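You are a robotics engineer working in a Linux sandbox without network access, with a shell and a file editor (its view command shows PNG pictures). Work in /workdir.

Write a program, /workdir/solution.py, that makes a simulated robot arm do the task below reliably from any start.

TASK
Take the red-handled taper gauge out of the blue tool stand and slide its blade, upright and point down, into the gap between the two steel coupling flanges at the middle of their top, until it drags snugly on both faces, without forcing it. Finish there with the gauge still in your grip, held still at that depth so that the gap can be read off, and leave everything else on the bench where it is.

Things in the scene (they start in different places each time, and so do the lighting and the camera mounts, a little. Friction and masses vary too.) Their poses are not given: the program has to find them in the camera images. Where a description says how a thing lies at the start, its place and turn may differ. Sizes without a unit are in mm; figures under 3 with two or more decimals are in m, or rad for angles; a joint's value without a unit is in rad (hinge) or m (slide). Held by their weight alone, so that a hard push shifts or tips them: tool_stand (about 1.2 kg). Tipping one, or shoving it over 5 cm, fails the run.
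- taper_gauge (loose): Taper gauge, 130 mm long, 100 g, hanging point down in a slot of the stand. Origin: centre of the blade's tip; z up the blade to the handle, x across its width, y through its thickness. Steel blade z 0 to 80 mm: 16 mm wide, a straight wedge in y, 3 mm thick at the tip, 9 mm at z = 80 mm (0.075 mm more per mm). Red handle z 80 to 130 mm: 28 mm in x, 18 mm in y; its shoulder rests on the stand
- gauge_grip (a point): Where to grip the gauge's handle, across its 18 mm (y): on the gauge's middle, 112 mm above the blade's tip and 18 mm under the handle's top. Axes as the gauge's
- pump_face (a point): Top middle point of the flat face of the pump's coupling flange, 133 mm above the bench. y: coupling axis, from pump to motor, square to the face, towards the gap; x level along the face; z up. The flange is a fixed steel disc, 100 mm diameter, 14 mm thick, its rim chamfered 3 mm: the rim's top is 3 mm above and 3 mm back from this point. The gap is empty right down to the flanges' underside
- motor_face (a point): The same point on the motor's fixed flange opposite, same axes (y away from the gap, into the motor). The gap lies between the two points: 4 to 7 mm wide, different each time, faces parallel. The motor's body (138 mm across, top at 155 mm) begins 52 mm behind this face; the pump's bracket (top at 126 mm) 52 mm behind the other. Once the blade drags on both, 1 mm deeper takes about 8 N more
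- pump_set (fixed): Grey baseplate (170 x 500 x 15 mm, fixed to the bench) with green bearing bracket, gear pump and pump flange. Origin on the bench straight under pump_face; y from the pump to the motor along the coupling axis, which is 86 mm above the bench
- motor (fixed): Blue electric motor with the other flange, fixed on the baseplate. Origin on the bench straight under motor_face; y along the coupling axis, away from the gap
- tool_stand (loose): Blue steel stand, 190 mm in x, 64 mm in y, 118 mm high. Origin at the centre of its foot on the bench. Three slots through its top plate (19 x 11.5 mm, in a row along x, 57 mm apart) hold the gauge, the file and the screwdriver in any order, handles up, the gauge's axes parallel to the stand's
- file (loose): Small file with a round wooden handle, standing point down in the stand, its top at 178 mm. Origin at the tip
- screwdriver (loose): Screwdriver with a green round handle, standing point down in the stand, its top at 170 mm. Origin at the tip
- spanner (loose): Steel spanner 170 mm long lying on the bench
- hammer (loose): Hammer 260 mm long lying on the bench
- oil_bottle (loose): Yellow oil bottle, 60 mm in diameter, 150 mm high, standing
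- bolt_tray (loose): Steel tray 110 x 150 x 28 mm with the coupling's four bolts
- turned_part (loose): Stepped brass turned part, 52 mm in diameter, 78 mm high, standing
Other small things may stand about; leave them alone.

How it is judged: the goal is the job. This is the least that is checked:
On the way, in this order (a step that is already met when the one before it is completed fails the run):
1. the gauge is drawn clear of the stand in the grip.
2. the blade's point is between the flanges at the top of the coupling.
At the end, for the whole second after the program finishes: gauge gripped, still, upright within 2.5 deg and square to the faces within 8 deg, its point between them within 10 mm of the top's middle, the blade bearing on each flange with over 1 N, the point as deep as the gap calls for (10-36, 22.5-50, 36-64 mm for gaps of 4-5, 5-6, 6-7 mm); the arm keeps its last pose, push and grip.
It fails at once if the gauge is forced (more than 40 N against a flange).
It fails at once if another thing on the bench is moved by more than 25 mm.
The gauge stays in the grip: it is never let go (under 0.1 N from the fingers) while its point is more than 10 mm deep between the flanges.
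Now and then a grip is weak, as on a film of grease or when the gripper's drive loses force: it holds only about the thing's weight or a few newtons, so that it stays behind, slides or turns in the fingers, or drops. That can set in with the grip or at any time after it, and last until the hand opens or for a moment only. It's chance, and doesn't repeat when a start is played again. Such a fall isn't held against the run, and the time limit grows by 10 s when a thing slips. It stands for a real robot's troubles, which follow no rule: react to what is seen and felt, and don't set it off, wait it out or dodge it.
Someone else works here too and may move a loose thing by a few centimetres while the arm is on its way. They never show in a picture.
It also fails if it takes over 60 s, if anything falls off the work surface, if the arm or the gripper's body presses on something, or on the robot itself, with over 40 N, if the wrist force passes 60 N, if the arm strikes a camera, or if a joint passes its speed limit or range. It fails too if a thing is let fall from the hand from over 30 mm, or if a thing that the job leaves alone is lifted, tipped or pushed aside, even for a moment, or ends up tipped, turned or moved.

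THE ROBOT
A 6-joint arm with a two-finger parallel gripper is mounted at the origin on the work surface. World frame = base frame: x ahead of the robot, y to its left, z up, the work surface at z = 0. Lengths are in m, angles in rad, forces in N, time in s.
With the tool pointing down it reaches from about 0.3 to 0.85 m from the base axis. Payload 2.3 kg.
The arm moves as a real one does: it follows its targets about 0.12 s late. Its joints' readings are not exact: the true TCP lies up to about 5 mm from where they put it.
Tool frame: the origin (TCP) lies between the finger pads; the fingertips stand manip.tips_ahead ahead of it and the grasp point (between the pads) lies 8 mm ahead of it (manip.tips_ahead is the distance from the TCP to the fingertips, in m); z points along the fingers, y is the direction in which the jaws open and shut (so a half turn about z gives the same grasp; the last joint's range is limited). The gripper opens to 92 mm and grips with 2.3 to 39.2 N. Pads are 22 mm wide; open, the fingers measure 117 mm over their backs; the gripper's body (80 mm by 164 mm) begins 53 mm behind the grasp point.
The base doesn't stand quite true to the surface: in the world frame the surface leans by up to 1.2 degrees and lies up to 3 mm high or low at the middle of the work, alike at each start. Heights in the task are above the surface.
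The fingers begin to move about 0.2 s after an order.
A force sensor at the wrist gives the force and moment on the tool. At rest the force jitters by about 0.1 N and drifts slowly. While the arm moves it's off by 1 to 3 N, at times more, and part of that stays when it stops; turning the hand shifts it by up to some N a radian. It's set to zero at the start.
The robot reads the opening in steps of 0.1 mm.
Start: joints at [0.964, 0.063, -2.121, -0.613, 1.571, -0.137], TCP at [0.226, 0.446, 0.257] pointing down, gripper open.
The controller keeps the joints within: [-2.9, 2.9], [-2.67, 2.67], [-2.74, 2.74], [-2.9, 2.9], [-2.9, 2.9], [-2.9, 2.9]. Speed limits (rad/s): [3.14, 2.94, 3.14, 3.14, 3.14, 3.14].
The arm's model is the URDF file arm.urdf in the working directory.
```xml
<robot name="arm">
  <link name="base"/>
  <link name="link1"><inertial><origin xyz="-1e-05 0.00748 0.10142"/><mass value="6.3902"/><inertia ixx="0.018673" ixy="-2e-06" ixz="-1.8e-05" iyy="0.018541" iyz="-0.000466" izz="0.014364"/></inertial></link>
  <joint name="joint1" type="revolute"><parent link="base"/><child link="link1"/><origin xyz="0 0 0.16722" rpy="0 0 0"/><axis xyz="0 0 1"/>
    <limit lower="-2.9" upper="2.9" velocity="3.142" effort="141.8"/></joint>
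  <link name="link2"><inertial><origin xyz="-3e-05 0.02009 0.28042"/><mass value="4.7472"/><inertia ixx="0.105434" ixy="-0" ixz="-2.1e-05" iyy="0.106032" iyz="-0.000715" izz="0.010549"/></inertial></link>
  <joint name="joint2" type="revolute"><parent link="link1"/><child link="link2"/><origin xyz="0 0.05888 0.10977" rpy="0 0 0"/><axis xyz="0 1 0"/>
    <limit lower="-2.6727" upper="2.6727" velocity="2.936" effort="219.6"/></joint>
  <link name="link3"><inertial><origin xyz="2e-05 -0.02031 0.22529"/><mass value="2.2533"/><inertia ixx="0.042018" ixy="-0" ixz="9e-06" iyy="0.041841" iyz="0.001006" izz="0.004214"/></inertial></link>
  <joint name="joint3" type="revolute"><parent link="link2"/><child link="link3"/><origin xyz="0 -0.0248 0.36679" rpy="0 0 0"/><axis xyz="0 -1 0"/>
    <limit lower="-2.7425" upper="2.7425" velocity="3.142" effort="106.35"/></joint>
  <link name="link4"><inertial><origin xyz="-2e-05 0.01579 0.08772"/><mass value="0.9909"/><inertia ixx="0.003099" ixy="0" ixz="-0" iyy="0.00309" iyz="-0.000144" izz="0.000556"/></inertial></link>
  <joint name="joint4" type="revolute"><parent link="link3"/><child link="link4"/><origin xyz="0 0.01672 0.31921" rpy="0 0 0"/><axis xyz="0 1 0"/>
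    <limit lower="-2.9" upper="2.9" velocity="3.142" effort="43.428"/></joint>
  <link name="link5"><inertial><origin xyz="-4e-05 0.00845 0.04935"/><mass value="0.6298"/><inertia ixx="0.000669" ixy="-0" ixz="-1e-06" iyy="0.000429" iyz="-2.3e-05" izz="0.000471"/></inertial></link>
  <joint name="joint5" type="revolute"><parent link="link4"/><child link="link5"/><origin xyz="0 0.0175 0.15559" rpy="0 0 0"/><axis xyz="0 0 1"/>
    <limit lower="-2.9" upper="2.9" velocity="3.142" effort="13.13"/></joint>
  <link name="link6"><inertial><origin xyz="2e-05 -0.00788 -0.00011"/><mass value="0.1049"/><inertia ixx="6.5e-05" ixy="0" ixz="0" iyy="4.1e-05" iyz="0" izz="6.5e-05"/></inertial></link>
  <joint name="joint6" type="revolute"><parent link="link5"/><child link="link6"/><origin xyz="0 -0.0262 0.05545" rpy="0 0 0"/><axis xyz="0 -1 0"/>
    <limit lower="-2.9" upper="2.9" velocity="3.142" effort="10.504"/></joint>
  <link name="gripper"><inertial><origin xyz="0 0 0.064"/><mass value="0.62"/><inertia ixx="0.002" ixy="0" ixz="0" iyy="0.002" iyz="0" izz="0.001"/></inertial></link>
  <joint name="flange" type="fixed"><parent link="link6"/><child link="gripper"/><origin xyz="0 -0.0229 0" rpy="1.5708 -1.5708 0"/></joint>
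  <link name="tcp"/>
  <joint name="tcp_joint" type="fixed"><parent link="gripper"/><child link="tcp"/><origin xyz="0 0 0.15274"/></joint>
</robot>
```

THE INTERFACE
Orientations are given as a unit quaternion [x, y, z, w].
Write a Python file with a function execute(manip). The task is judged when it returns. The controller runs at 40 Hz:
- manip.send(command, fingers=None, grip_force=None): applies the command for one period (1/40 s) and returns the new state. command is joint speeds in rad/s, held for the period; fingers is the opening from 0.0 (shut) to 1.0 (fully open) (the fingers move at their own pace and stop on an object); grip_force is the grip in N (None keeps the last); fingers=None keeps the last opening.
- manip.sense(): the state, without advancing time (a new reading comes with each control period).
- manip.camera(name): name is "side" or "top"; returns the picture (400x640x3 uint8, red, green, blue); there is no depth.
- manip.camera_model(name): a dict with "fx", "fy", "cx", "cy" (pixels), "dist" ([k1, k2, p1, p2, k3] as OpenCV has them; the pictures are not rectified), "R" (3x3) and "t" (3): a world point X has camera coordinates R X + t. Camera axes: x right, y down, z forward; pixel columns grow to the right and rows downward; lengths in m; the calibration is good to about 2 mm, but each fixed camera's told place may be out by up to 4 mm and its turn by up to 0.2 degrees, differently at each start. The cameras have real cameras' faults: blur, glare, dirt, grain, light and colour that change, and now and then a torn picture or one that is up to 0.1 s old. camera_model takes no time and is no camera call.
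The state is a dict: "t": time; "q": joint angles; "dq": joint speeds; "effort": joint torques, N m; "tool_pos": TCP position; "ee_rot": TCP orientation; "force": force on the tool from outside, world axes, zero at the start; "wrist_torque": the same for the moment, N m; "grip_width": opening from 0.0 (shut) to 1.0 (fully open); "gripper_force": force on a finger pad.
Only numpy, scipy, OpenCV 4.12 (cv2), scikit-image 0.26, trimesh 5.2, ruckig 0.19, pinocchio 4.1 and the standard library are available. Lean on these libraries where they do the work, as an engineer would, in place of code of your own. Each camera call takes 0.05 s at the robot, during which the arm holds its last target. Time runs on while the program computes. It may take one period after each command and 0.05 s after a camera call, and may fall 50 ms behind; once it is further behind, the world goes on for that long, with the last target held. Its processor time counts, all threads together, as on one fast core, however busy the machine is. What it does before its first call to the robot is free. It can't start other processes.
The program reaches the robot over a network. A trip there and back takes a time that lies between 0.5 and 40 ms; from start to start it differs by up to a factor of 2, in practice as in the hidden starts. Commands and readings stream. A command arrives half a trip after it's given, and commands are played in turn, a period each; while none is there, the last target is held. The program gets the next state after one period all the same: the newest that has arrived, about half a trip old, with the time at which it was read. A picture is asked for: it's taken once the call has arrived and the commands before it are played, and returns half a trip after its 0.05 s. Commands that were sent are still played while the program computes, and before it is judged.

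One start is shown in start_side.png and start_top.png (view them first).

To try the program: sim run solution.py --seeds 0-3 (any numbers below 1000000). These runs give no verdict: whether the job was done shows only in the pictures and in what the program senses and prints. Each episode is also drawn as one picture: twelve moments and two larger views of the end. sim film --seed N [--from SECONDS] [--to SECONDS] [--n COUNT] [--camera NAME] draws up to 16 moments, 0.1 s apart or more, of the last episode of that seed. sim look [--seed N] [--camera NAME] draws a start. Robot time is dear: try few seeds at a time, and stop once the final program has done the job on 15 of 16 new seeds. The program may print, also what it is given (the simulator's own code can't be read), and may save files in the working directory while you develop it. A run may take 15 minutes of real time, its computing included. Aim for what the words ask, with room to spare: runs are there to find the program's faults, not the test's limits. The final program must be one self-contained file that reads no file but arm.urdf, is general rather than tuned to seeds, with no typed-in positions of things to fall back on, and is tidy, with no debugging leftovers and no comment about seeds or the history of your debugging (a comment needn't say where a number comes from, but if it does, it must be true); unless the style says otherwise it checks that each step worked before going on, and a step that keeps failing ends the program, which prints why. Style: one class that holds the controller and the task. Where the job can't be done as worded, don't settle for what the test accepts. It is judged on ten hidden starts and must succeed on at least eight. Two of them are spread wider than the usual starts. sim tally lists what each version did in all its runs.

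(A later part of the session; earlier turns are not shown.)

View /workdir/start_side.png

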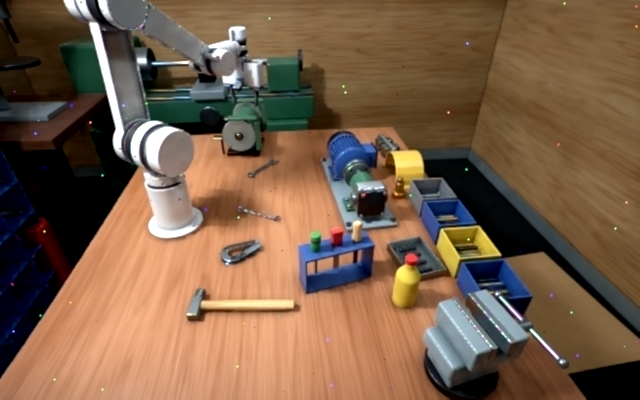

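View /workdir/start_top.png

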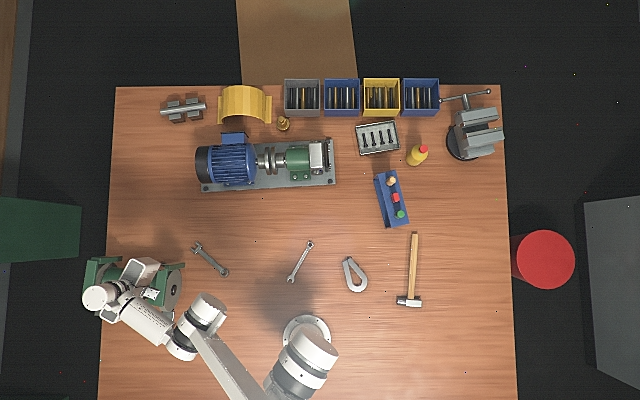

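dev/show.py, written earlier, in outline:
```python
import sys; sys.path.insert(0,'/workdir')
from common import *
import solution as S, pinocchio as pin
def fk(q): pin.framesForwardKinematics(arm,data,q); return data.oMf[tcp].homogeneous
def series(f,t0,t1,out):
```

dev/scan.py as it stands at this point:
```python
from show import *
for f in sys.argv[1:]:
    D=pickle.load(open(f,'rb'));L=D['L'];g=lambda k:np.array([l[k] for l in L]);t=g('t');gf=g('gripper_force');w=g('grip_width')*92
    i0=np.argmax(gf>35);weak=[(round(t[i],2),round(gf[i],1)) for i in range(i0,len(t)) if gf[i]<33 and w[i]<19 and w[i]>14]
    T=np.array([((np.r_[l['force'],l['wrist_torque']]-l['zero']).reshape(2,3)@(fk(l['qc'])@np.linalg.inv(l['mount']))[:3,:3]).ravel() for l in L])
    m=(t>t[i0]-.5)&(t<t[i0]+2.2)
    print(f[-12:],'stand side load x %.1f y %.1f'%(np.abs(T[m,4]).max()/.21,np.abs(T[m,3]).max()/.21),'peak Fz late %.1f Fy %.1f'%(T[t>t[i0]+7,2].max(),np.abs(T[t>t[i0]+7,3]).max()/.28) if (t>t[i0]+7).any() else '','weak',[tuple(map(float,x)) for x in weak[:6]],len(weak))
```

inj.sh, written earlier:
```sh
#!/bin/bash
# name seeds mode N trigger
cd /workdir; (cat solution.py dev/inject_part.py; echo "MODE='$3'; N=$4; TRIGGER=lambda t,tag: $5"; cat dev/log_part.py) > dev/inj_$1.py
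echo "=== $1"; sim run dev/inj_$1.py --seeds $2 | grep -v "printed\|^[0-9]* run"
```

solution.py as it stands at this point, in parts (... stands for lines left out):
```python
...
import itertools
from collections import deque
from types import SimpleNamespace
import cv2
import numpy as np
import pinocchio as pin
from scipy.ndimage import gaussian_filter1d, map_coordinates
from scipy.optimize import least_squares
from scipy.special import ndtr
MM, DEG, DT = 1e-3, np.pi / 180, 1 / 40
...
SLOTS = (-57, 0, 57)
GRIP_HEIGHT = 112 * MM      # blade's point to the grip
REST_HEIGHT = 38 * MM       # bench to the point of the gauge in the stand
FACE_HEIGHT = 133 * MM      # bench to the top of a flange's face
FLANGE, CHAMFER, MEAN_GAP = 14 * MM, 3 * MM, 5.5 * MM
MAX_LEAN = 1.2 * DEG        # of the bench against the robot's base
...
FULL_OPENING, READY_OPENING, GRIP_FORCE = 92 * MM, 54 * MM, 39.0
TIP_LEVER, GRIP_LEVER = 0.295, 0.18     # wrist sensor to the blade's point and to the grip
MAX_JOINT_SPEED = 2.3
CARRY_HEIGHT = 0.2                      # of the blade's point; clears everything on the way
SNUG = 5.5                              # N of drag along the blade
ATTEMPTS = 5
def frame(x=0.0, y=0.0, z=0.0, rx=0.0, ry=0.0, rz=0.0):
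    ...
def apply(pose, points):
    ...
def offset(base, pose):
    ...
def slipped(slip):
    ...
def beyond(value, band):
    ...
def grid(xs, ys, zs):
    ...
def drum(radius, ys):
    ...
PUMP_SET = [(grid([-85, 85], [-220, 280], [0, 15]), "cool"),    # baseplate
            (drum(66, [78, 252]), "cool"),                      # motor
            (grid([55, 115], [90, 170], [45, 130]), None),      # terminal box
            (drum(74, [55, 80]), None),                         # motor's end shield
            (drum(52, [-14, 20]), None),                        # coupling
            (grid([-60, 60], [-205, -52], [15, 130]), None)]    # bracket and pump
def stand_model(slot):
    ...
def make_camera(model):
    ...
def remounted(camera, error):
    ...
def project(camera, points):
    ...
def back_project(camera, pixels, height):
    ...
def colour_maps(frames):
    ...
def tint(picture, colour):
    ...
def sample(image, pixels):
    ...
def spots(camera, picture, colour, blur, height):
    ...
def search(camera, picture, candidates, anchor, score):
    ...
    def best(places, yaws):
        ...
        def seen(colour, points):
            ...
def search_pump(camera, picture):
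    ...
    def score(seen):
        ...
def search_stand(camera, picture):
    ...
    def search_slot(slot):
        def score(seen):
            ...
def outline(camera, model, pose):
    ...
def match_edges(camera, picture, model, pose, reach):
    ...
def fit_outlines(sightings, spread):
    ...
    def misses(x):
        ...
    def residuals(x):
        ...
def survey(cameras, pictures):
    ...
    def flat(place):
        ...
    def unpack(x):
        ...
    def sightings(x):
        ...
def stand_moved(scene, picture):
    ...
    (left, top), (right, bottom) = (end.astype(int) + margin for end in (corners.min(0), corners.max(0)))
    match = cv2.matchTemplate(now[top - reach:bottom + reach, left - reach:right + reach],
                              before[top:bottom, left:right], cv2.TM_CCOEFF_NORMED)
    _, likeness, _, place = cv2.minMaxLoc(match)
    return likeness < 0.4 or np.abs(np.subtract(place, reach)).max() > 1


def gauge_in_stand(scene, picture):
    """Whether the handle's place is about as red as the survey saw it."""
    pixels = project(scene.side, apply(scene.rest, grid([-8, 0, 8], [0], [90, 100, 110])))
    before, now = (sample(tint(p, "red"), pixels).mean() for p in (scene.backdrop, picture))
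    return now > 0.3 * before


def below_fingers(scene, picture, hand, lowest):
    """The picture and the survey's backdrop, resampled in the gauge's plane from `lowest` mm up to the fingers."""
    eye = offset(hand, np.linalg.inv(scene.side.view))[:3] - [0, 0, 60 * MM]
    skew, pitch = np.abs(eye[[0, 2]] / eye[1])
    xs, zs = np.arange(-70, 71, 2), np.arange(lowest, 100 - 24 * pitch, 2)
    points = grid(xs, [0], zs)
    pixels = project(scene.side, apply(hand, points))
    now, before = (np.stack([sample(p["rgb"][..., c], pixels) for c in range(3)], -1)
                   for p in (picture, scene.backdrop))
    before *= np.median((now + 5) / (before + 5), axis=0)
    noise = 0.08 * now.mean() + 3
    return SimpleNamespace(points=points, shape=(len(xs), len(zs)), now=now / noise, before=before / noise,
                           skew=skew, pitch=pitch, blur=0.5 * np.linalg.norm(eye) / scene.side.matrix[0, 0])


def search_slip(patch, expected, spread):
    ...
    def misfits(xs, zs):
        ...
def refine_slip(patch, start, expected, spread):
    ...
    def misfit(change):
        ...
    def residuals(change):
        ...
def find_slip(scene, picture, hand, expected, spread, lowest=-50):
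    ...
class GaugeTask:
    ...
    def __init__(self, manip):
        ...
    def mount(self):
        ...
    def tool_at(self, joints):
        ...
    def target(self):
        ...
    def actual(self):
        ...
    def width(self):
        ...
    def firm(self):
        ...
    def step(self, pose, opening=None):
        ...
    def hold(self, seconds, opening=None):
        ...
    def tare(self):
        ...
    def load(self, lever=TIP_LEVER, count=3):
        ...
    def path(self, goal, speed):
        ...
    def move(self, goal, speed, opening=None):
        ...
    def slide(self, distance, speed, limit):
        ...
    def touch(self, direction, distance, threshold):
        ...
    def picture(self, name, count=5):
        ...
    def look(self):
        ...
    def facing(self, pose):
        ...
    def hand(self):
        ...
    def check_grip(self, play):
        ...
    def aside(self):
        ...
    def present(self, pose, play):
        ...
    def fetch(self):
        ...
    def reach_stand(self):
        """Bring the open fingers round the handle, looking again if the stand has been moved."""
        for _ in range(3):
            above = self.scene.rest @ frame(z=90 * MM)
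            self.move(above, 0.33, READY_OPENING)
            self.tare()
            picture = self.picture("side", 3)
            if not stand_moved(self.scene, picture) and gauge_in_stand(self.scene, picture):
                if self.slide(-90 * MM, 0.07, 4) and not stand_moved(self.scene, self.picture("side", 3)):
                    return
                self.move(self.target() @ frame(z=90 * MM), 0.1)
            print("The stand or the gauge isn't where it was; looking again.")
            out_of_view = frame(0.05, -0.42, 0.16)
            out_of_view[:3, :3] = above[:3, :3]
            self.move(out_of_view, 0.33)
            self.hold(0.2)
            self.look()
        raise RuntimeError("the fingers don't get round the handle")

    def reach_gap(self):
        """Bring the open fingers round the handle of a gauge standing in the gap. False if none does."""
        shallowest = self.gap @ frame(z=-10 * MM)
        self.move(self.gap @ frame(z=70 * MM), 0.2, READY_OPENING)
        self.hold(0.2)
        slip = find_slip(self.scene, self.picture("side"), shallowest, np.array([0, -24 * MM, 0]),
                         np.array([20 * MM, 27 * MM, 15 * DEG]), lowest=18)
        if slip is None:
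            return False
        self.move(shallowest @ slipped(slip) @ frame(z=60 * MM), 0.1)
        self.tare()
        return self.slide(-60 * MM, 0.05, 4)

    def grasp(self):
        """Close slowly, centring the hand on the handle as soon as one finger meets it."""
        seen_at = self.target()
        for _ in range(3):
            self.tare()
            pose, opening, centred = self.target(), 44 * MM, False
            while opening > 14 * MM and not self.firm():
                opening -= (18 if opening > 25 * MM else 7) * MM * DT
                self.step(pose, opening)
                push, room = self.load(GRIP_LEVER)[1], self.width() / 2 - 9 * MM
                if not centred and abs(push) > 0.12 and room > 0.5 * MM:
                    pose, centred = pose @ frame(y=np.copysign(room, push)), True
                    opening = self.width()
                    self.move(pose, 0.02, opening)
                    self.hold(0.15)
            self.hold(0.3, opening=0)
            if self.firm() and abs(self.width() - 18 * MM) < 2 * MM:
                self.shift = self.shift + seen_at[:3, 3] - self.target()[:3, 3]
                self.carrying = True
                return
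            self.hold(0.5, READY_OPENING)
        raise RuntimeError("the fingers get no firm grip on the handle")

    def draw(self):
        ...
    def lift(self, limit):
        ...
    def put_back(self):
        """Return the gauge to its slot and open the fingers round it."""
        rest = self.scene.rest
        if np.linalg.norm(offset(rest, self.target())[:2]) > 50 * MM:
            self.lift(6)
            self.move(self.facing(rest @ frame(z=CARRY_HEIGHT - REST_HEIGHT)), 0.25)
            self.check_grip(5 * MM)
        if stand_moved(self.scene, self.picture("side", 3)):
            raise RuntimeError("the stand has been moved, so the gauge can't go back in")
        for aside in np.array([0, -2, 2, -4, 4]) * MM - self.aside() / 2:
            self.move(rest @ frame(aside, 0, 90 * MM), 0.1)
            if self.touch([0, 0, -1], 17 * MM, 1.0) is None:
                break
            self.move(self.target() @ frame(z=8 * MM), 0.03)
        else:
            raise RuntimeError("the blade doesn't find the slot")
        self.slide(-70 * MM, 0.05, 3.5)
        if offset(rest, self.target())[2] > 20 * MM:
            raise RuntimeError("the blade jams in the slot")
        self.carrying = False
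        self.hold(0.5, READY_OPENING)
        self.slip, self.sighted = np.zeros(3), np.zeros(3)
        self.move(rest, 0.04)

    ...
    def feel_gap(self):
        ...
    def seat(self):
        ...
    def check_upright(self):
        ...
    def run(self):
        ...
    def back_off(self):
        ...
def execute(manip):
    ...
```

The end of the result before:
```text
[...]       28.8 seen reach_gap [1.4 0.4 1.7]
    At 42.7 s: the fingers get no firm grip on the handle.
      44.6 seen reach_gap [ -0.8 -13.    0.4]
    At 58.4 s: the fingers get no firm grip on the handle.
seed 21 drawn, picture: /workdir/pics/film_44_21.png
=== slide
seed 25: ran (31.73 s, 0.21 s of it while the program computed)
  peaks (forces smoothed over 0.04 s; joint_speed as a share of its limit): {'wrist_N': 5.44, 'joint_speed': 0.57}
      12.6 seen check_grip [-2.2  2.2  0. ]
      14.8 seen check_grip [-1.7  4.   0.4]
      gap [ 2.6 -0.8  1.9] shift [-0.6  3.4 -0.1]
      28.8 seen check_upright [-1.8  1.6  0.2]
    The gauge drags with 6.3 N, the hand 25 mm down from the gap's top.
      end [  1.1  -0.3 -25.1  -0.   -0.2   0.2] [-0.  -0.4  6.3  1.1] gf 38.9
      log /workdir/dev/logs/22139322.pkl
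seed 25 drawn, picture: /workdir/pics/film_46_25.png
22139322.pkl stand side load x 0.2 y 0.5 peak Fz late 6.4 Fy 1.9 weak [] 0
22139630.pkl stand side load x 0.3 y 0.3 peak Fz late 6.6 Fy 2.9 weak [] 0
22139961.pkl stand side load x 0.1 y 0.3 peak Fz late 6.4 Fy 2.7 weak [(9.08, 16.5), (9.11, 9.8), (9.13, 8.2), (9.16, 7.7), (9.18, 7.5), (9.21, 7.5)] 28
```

```bash
cd /workdir/dev; python -c "
from show import *
series('logs/22139961.pkl',6,17,'/tmp/p0.png')"; cd ..; sim film --seed 21 --from 25 --to 34 --n 8 --camera side
```

View /tmp/p0.png

View /workdir/pics/film_44_21.png

```text
6.0 grasp<draw<fetch; 7.6 move<grasp<draw<fetch; 8.0 hold<grasp<draw<fetch; 8.2 grasp<draw<fetch; 8.9 hold<grasp<draw<fetch; 9.7 hold<tare<grasp<draw<fetch; 10.2 grasp<draw<fetch; 12.5 hold<grasp<draw<fetch; 12.8 slide<draw<fetch; 13.3 slide<lift<draw<fetch; 15.2 move<present<fetch; 15.6 hold<check_grip<present<fetch; 16.2 move<present<feel_gap<feel; 
picture: /workdir/pics/part_0_21.png
```

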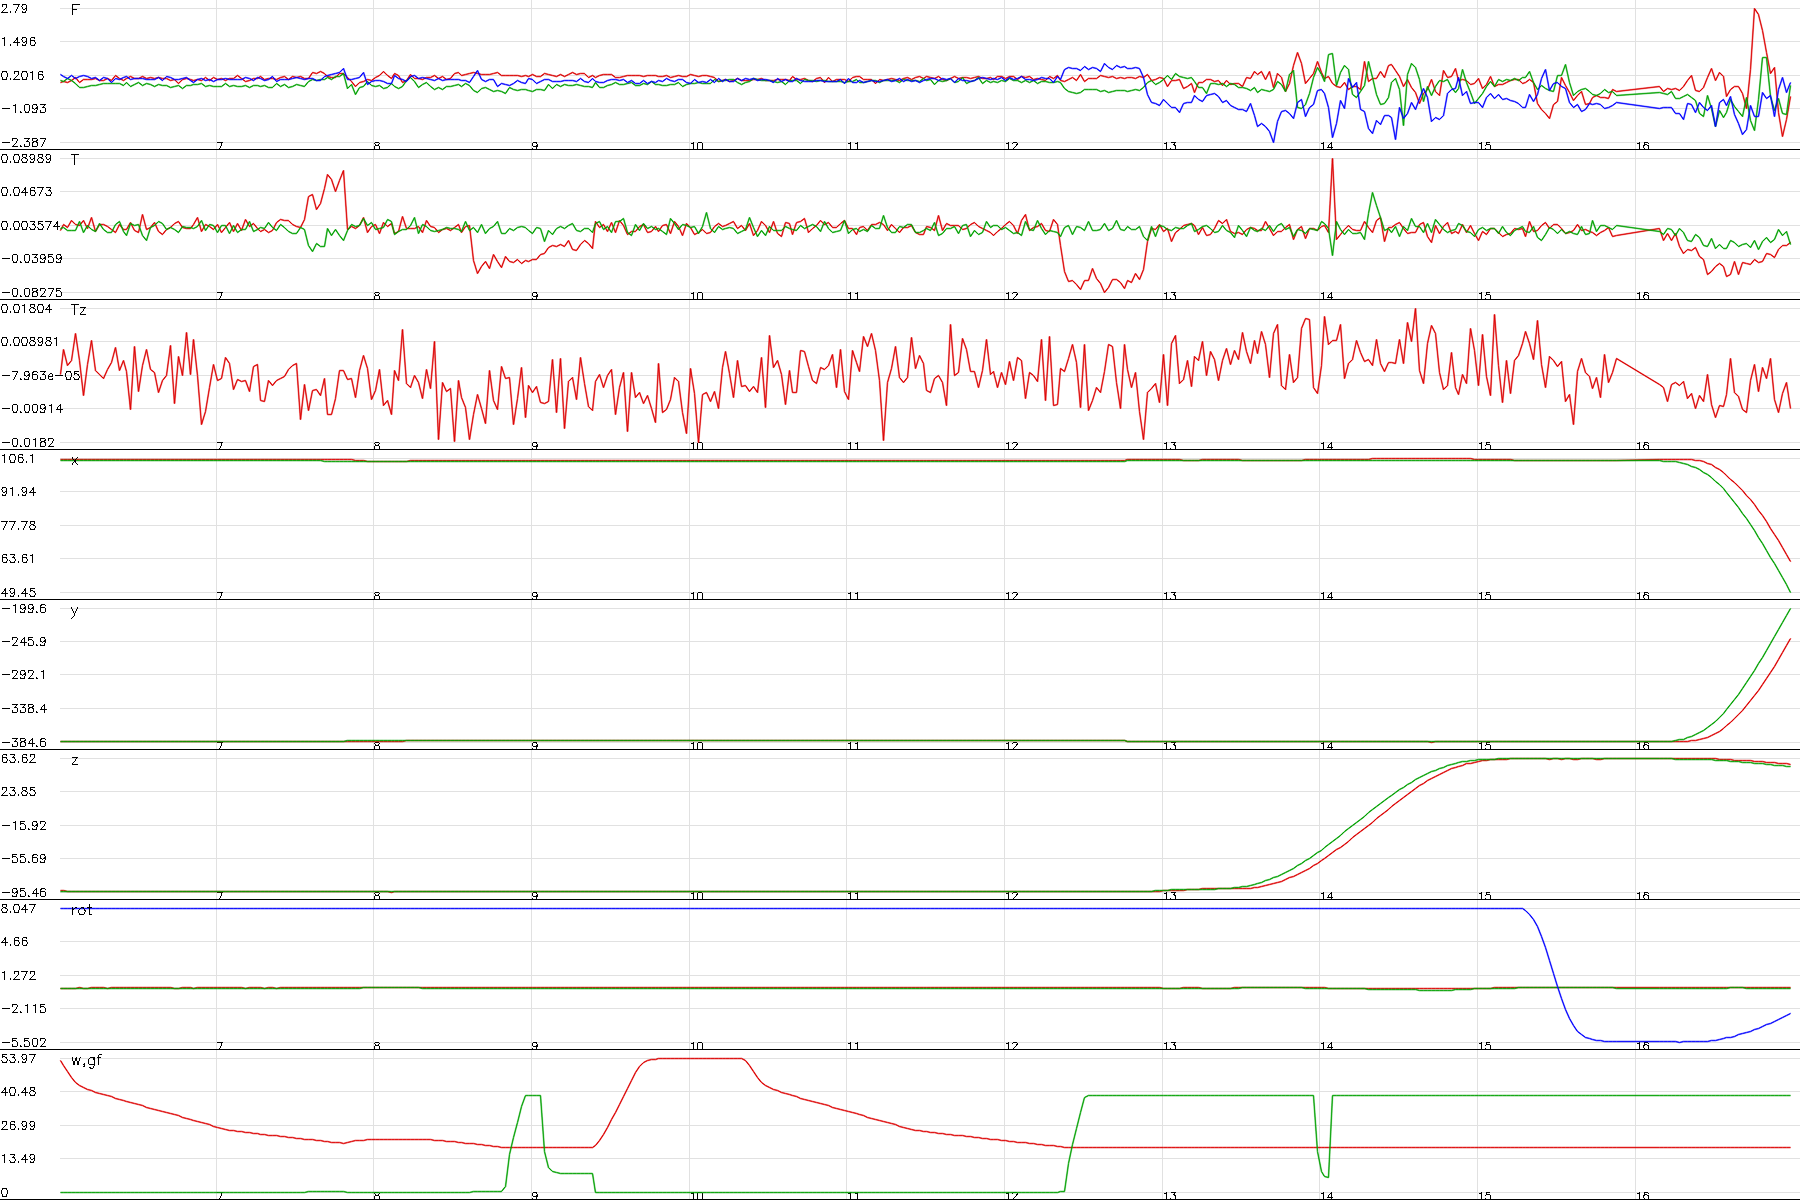

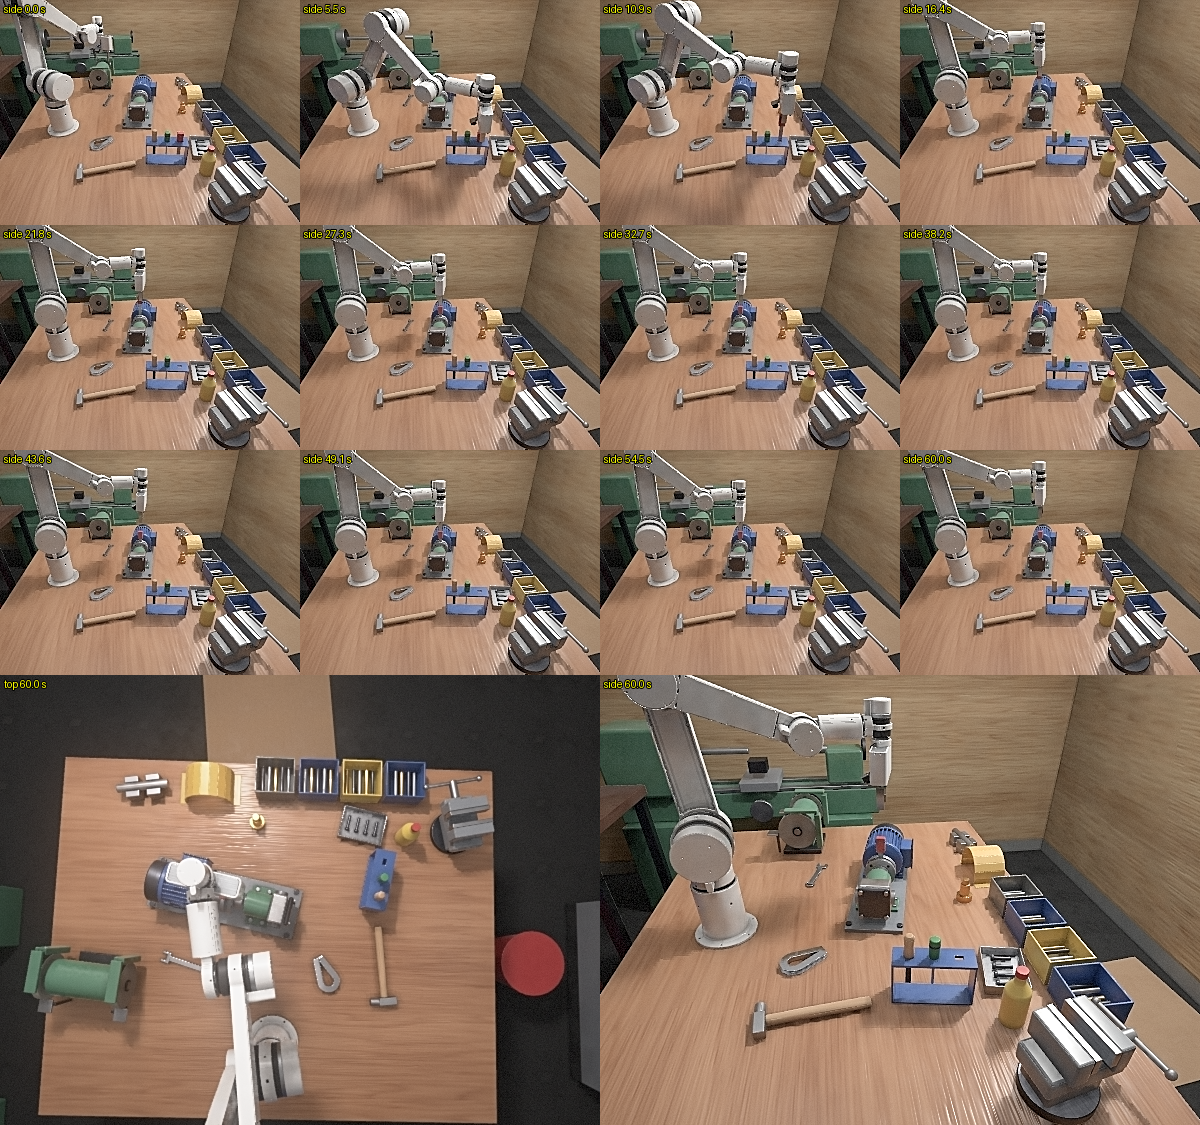

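```bash
cd /workdir; python - <<'E'
s=open('solution.py').read()
def rep(a,b):
    global s
    assert s.count(a)==1,a
    s=s.replace(a,b)
a=s.index("def gauge_in_stand");b=s.index("def below_fingers")
s=s[:a]+'''def find_handle(scene, picture, base, xs, zs):
    """Of the upright poses at xs, zs mm from `base`, the one with the reddest handle; None if none is red."""
    def redness(image, pose, places):
        handle = places[:, None] + grid(range(-12, 13, 4), [0], range(82, 130, 4))
        return sample(tint(image, "red").clip(0), project(scene.side, apply(pose, handle))).mean(1)

    places = grid(xs, [0], zs)
    red = redness(picture, base, places)
    if red.max() < 0.35 * redness(scene.backdrop, scene.rest, np.zeros((1, 3)))[0]:
        return None
    return base @ frame(*places[red.argmax()])


'''+s[b:]
rep('''            if not stand_moved(self.scene, picture) and gauge_in_stand(self.scene, picture):
''','''            there = find_handle(self.scene, picture, self.scene.rest, [0], [0]) is not None
            if there and not stand_moved(self.scene, picture):
''')
a=s.index("        shallowest = self.gap");b=s.index("    def grasp(self)")
s=s[:a]+'''        self.move(self.gap @ frame(z=70 * MM), 0.2, READY_OPENING)
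        self.hold(0.2)
        pose = find_handle(self.scene, self.picture("side"), self.gap, range(-30, 31), range(-66, 1, 2))
        if pose is None:
            return False
        self.move(pose @ frame(z=50 * MM), 0.1)
        self.tare()
        return self.slide(-50 * MM, 0.05, 4)

'''+s[b:]
rep('''            if self.firm() and abs(self.width() - 18 * MM) < 2 * MM:
''','''            if abs(self.width() - 18 * MM) > 2 * MM:
                raise RuntimeError("the fingers haven't closed on the handle")
            if self.firm():
''')
rep('''            self.hold(0.5, READY_OPENING)
        raise RuntimeError("the fingers get''','''            print("The grip is weak; opening and gripping again.")
            self.hold(0.4, READY_OPENING)
        raise RuntimeError("the fingers get''')
open('solution.py','w').write(s)
E
cd dev; python - <<'E'
from show import *
cm=lambda p:S.colour_maps([p['rgb']]*3)
def red(sc,pic):
    return S.sample(S.tint(pic,'red').clip(0),S.project(sc.side,S.apply(sc.rest,S.grid(range(-12,13,4),[0],range(82,130,4))))).mean()
for f in sorted(glob.glob('old3/*')+glob.glob('old4/*')+glob.glob('logs/*')):
    try: D=pickle.load(open(f,'rb'))
    except Exception: continue
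    sc=D['scene']
    if not hasattr(sc,'rest'): sc.rest=sc.stand@S.frame(sc.slot/1e3,0,.038)
    P=[p for p in D['PIC'] if p['name']=='side'];b=red(sc,sc.backdrop)
    print('%.2f hover %.2f empty %.2f'%(b,red(sc,cm(P[1]))/b,red(sc,cm(P[-1]))/b),end=' | ')
E
cd ..; mv dev/logs/* dev/old4
dev/inj.sh weakpump 22 weak 0 "tag.startswith('move<present<feel_gap')" > /tmp/1 &
dev/inj.sh turn 23 turn 6 "tag.startswith('move<present<feel_gap')" > /tmp/2 &
dev/inj.sh dropgap 21 open 20 "tag=='seat' and offset(t.gap,t.target())[2]<-.004" > /tmp/3 &
dev/inj.sh droptop 25-26 open 20 "tag=='slide<lift<draw<fetch' and t.target()[2,3]>.185" > /tmp/4 &
wait; echo; cat /tmp/[1-4]
```

```text
0.83 hover 1.04 empty 0.00 | 0.74 hover 1.10 empty 0.05 | 0.68 hover 1.00 empty 0.03 | 0.68 hover 1.05 empty 0.01 | 1.00 hover 1.02 empty 0.04 | 0.80 hover 1.09 empty 0.02 | 0.91 hover 1.04 empty 0.02 | 0.56 hover 1.07 empty 0.00 | 0.83 hover 1.02 empty 0.01 | 0.26 hover 0.82 empty 0.07 | 0.62 hover 1.05 empty 0.06 | 1.01 hover 1.03 empty 0.04 | 0.69 hover 0.99 empty 0.03 | 0.74 hover 1.09 empty 0.04 | 0.24 hover 0.90 empty 0.09 | 0.83 hover 1.04 empty 0.00 | 0.68 hover 1.23 empty 0.00 | 0.24 hover 2.04 empty 0.01 | 0.43 hover 0.99 empty 0.02 | 0.71 hover 1.00 empty 0.02 | 1.01 hover 1.02 empty 0.04 | 0.24 hover 2.06 empty 0.01 | 0.74 hover 1.10 empty 0.05 | 
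=== weakpump
seed 22: ran (55.3 s, 0.28 s of it while the program computed)
  peaks (forces smoothed over 0.04 s; joint_speed as a share of its limit): {'wrist_N': 5.3, 'joint_speed': 0.5}
      12.9 seen check_grip [-1.1  1.8  0.7]
      inject weak at 12.8583
      16.0 seen check_grip [-2.1  4.5  1.3]
      17.0 seen check_grip [-2.4  4.7  1. ]
      20.2 seen check_grip [-1.3  1.7  0.6]
    At 31.3 s: the gauge was loose in the fingers and has been gripped afresh.
      34.9 seen check_grip [-0.3  4.1  1.4]
      gap [ 3.1 -3.4 -1.1] shift [-0.   0.5 -0. ]
      52.4 seen check_upright [-0.3  6.2  1.8]
    The gauge drags with 6.1 N, the hand 57 mm down from the gap's top.
      end [  1.1   1.1 -56.8   0.   -0.2   0.3] [0.3 0.7 6.1 1.5] gf 39.0
      log /workdir/dev/logs/22155805.pkl
seed 22 drawn, picture: /workdir/pics/film_50_22.png
=== turn
seed 23: ran (39.02 s, 0.24 s of it while the program computed)
  peaks (forces smoothed over 0.04 s; joint_speed as a share of its limit): {'wrist_N': 2.96, 'joint_speed': 0.49}
      12.3 seen check_grip [-0.4  1.6  0.3]
      inject turn at 12.325
      14.5 seen check_grip [-1.8  2.6  6. ]
      15.5 seen check_grip [-1.8  1.8  5.8]
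      gap [ 2.9 -0.5  1.8] shift [-0.1 -1.5  0. ]
      36.1 seen check_upright [-1.8  5.   6.6]
    The gauge drags with 2.8 N, the hand 58 mm down from the gap's top.
      end [  0.6   0.8 -58.1   0.   -0.1   0.6] [-0.1  1.3  2.5  0. ] gf 22.3
      log /workdir/dev/logs/22154739.pkl
seed 23 drawn, picture: /workdir/pics/film_52_23.png
=== dropgap
seed 21: ran (56.53 s, 0.27 s of it while the program computed)
  peaks (forces smoothed over 0.04 s; joint_speed as a share of its limit): {'wrist_N': 9.0, 'joint_speed': 0.47}
      12.4 seen check_grip [-1.   1.5 -0.5]
      15.1 seen check_grip [-0.1  3.1  0.8]
      gap [ 1.6 -1.4 -0.5] shift [ 0.6  3.3 -0.1]
      inject open at 25.3333
    At 26.1 s: the gauge slipped out of the fingers.
      36.6 seen check_grip [0.5 1.3 1.1]
      gap [ 1.6 -2.5  2.5] shift [ 0.2  1.5 -0. ]
      53.6 seen check_upright [0.5 1.5 1.7]
    The gauge drags with 6.0 N, the hand 57 mm down from the gap's top.
      end [  1.    0.9 -56.5   0.   -0.1   0. ] [ 0.3  0.1  6.  -0. ] gf 38.9
      log /workdir/dev/logs/22155735.pkl
seed 21 drawn, picture: /workdir/pics/film_51_21.png
=== droptop
seed 25: ran (40.62 s, 0.26 s of it while the program computed)
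  peaks (forces smoothed over 0.04 s; joint_speed as a share of its limit): {'wrist_N': 5.25, 'joint_speed': 0.57}
      inject open at 11.3417
    At 12.1 s: the gauge slipped out of the fingers.
      21.6 seen check_grip [-0.7  2.6  0.4]
      23.8 seen check_grip [-0.3  3.2  0.4]
      gap [ 1.  -0.7  2. ] shift [-0.6  3.4 -0.1]
      37.7 seen check_upright [-0.3 -0.4  0.3]
    The gauge drags with 6.2 N, the hand 25 mm down from the gap's top.
      end [  1.1  -0.3 -25.2  -0.   -0.1  -0. ] [ 0.2 -0.4  6.3  0. ] gf 38.9
      log /workdir/dev/logs/22154645.pkl
seed 26: ran (42.68 s, 0.28 s of it while the program computed)
  peaks (forces smoothed over 0.04 s; joint_speed as a share of its limit): {'wrist_N': 5.66, 'joint_speed': 0.49}
      inject open at 11.3083
    At 12.1 s: the gauge slipped out of the fingers.
      21.6 seen check_grip [-0.1  2.   1.2]
      24.0 seen check_grip [-2.1  6.6  0.9]
      gap [ 3.9 -1.9  0.8] shift [-0.   2.4 -0. ]
      39.8 seen check_upright [-2.1  5.9 -0.7]
    The gauge drags with 6.2 N, the hand 40 mm down from the gap's top.
      end [  1.2   0.3 -40.    0.   -0.2   0.4] [0.2 1.6 6.2 1. ] gf 39.0
      log /workdir/dev/logs/22154432.pkl
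seed 25 drawn, picture: /workdir/pics/film_49_25.png
seed 26 drawn, picture: /workdir/pics/film_49_26.png
```

```bash
cd /workdir/dev; python scan.py logs/*; python -c "
from show import *
series('logs/22154739.pkl',14,38,'/tmp/p0.png');pics(['logs/22154739.pkl','logs/22155735.pkl'],'/tmp/a.png',cols=7,first=4,half=(26,42))"
```

View /tmp/p0.png

View /tmp/a.png

```text
22154432.pkl stand side load x 0.3 y 0.3 peak Fz late 6.3 Fy 1.6 weak [(11.53, 0.0), (11.56, 0.0), (12.03, 0.0), (12.06, 0.0), (12.08, 0.0), (12.46, 0.0)] 17
22154645.pkl stand side load x 0.2 y 0.5 peak Fz late 6.4 Fy 1.5 weak [(11.57, 0.0), (11.59, 0.0), (12.07, 0.0), (12.09, 0.0), (12.12, 0.0), (12.49, 0.0)] 17
22154739.pkl stand side load x 0.1 y 0.3 peak Fz late 3.4 Fy 2.0 weak [(9.1, 29.3), (9.12, 24.5), (9.15, 23.0), (9.18, 22.5), (9.2, 22.3), (9.22, 22.3)] 1095
22155735.pkl stand side load x 0.3 y 0.3 peak Fz late 6.1 Fy 2.3 weak [(25.56, 0.0), (25.58, 0.0), (26.06, 0.0), (26.08, 0.0), (26.11, 0.0), (26.48, 0.0)] 16
22155805.pkl stand side load x 0.3 y 0.3 peak Fz late 6.2 Fy 2.8 weak [(13.13, 2.3), (13.16, 2.3), (13.18, 2.3), (13.21, 2.3), (13.23, 2.3), (13.26, 2.3)] 445
14.0 move<present<feel_gap<feel; 14.2 hold<check_grip<present<feel_gap<feel; 14.8 move<present<feel_gap<feel; 15.2 hold<check_grip<present<feel_gap<feel; 15.8 move<feel_gap<feel; 16.2 hold<tare<feel_gap<feel; 16.6 slide<feel_gap<feel; 17.6 hold<tare<touch<feel_gap<feel; 18.0 touch<feel_gap<feel; 19.8 move<feel_gap<feel; 21.2 hold<tare<touch<feel_gap<feel; 21.6 touch<feel_gap<feel; 23.2 move<feel_gap<feel; 23.6 move<seat; 24.0 hold<tare<seat; 24.4 seat; 36.4 hold<check_upright; 36.5 hold;
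```

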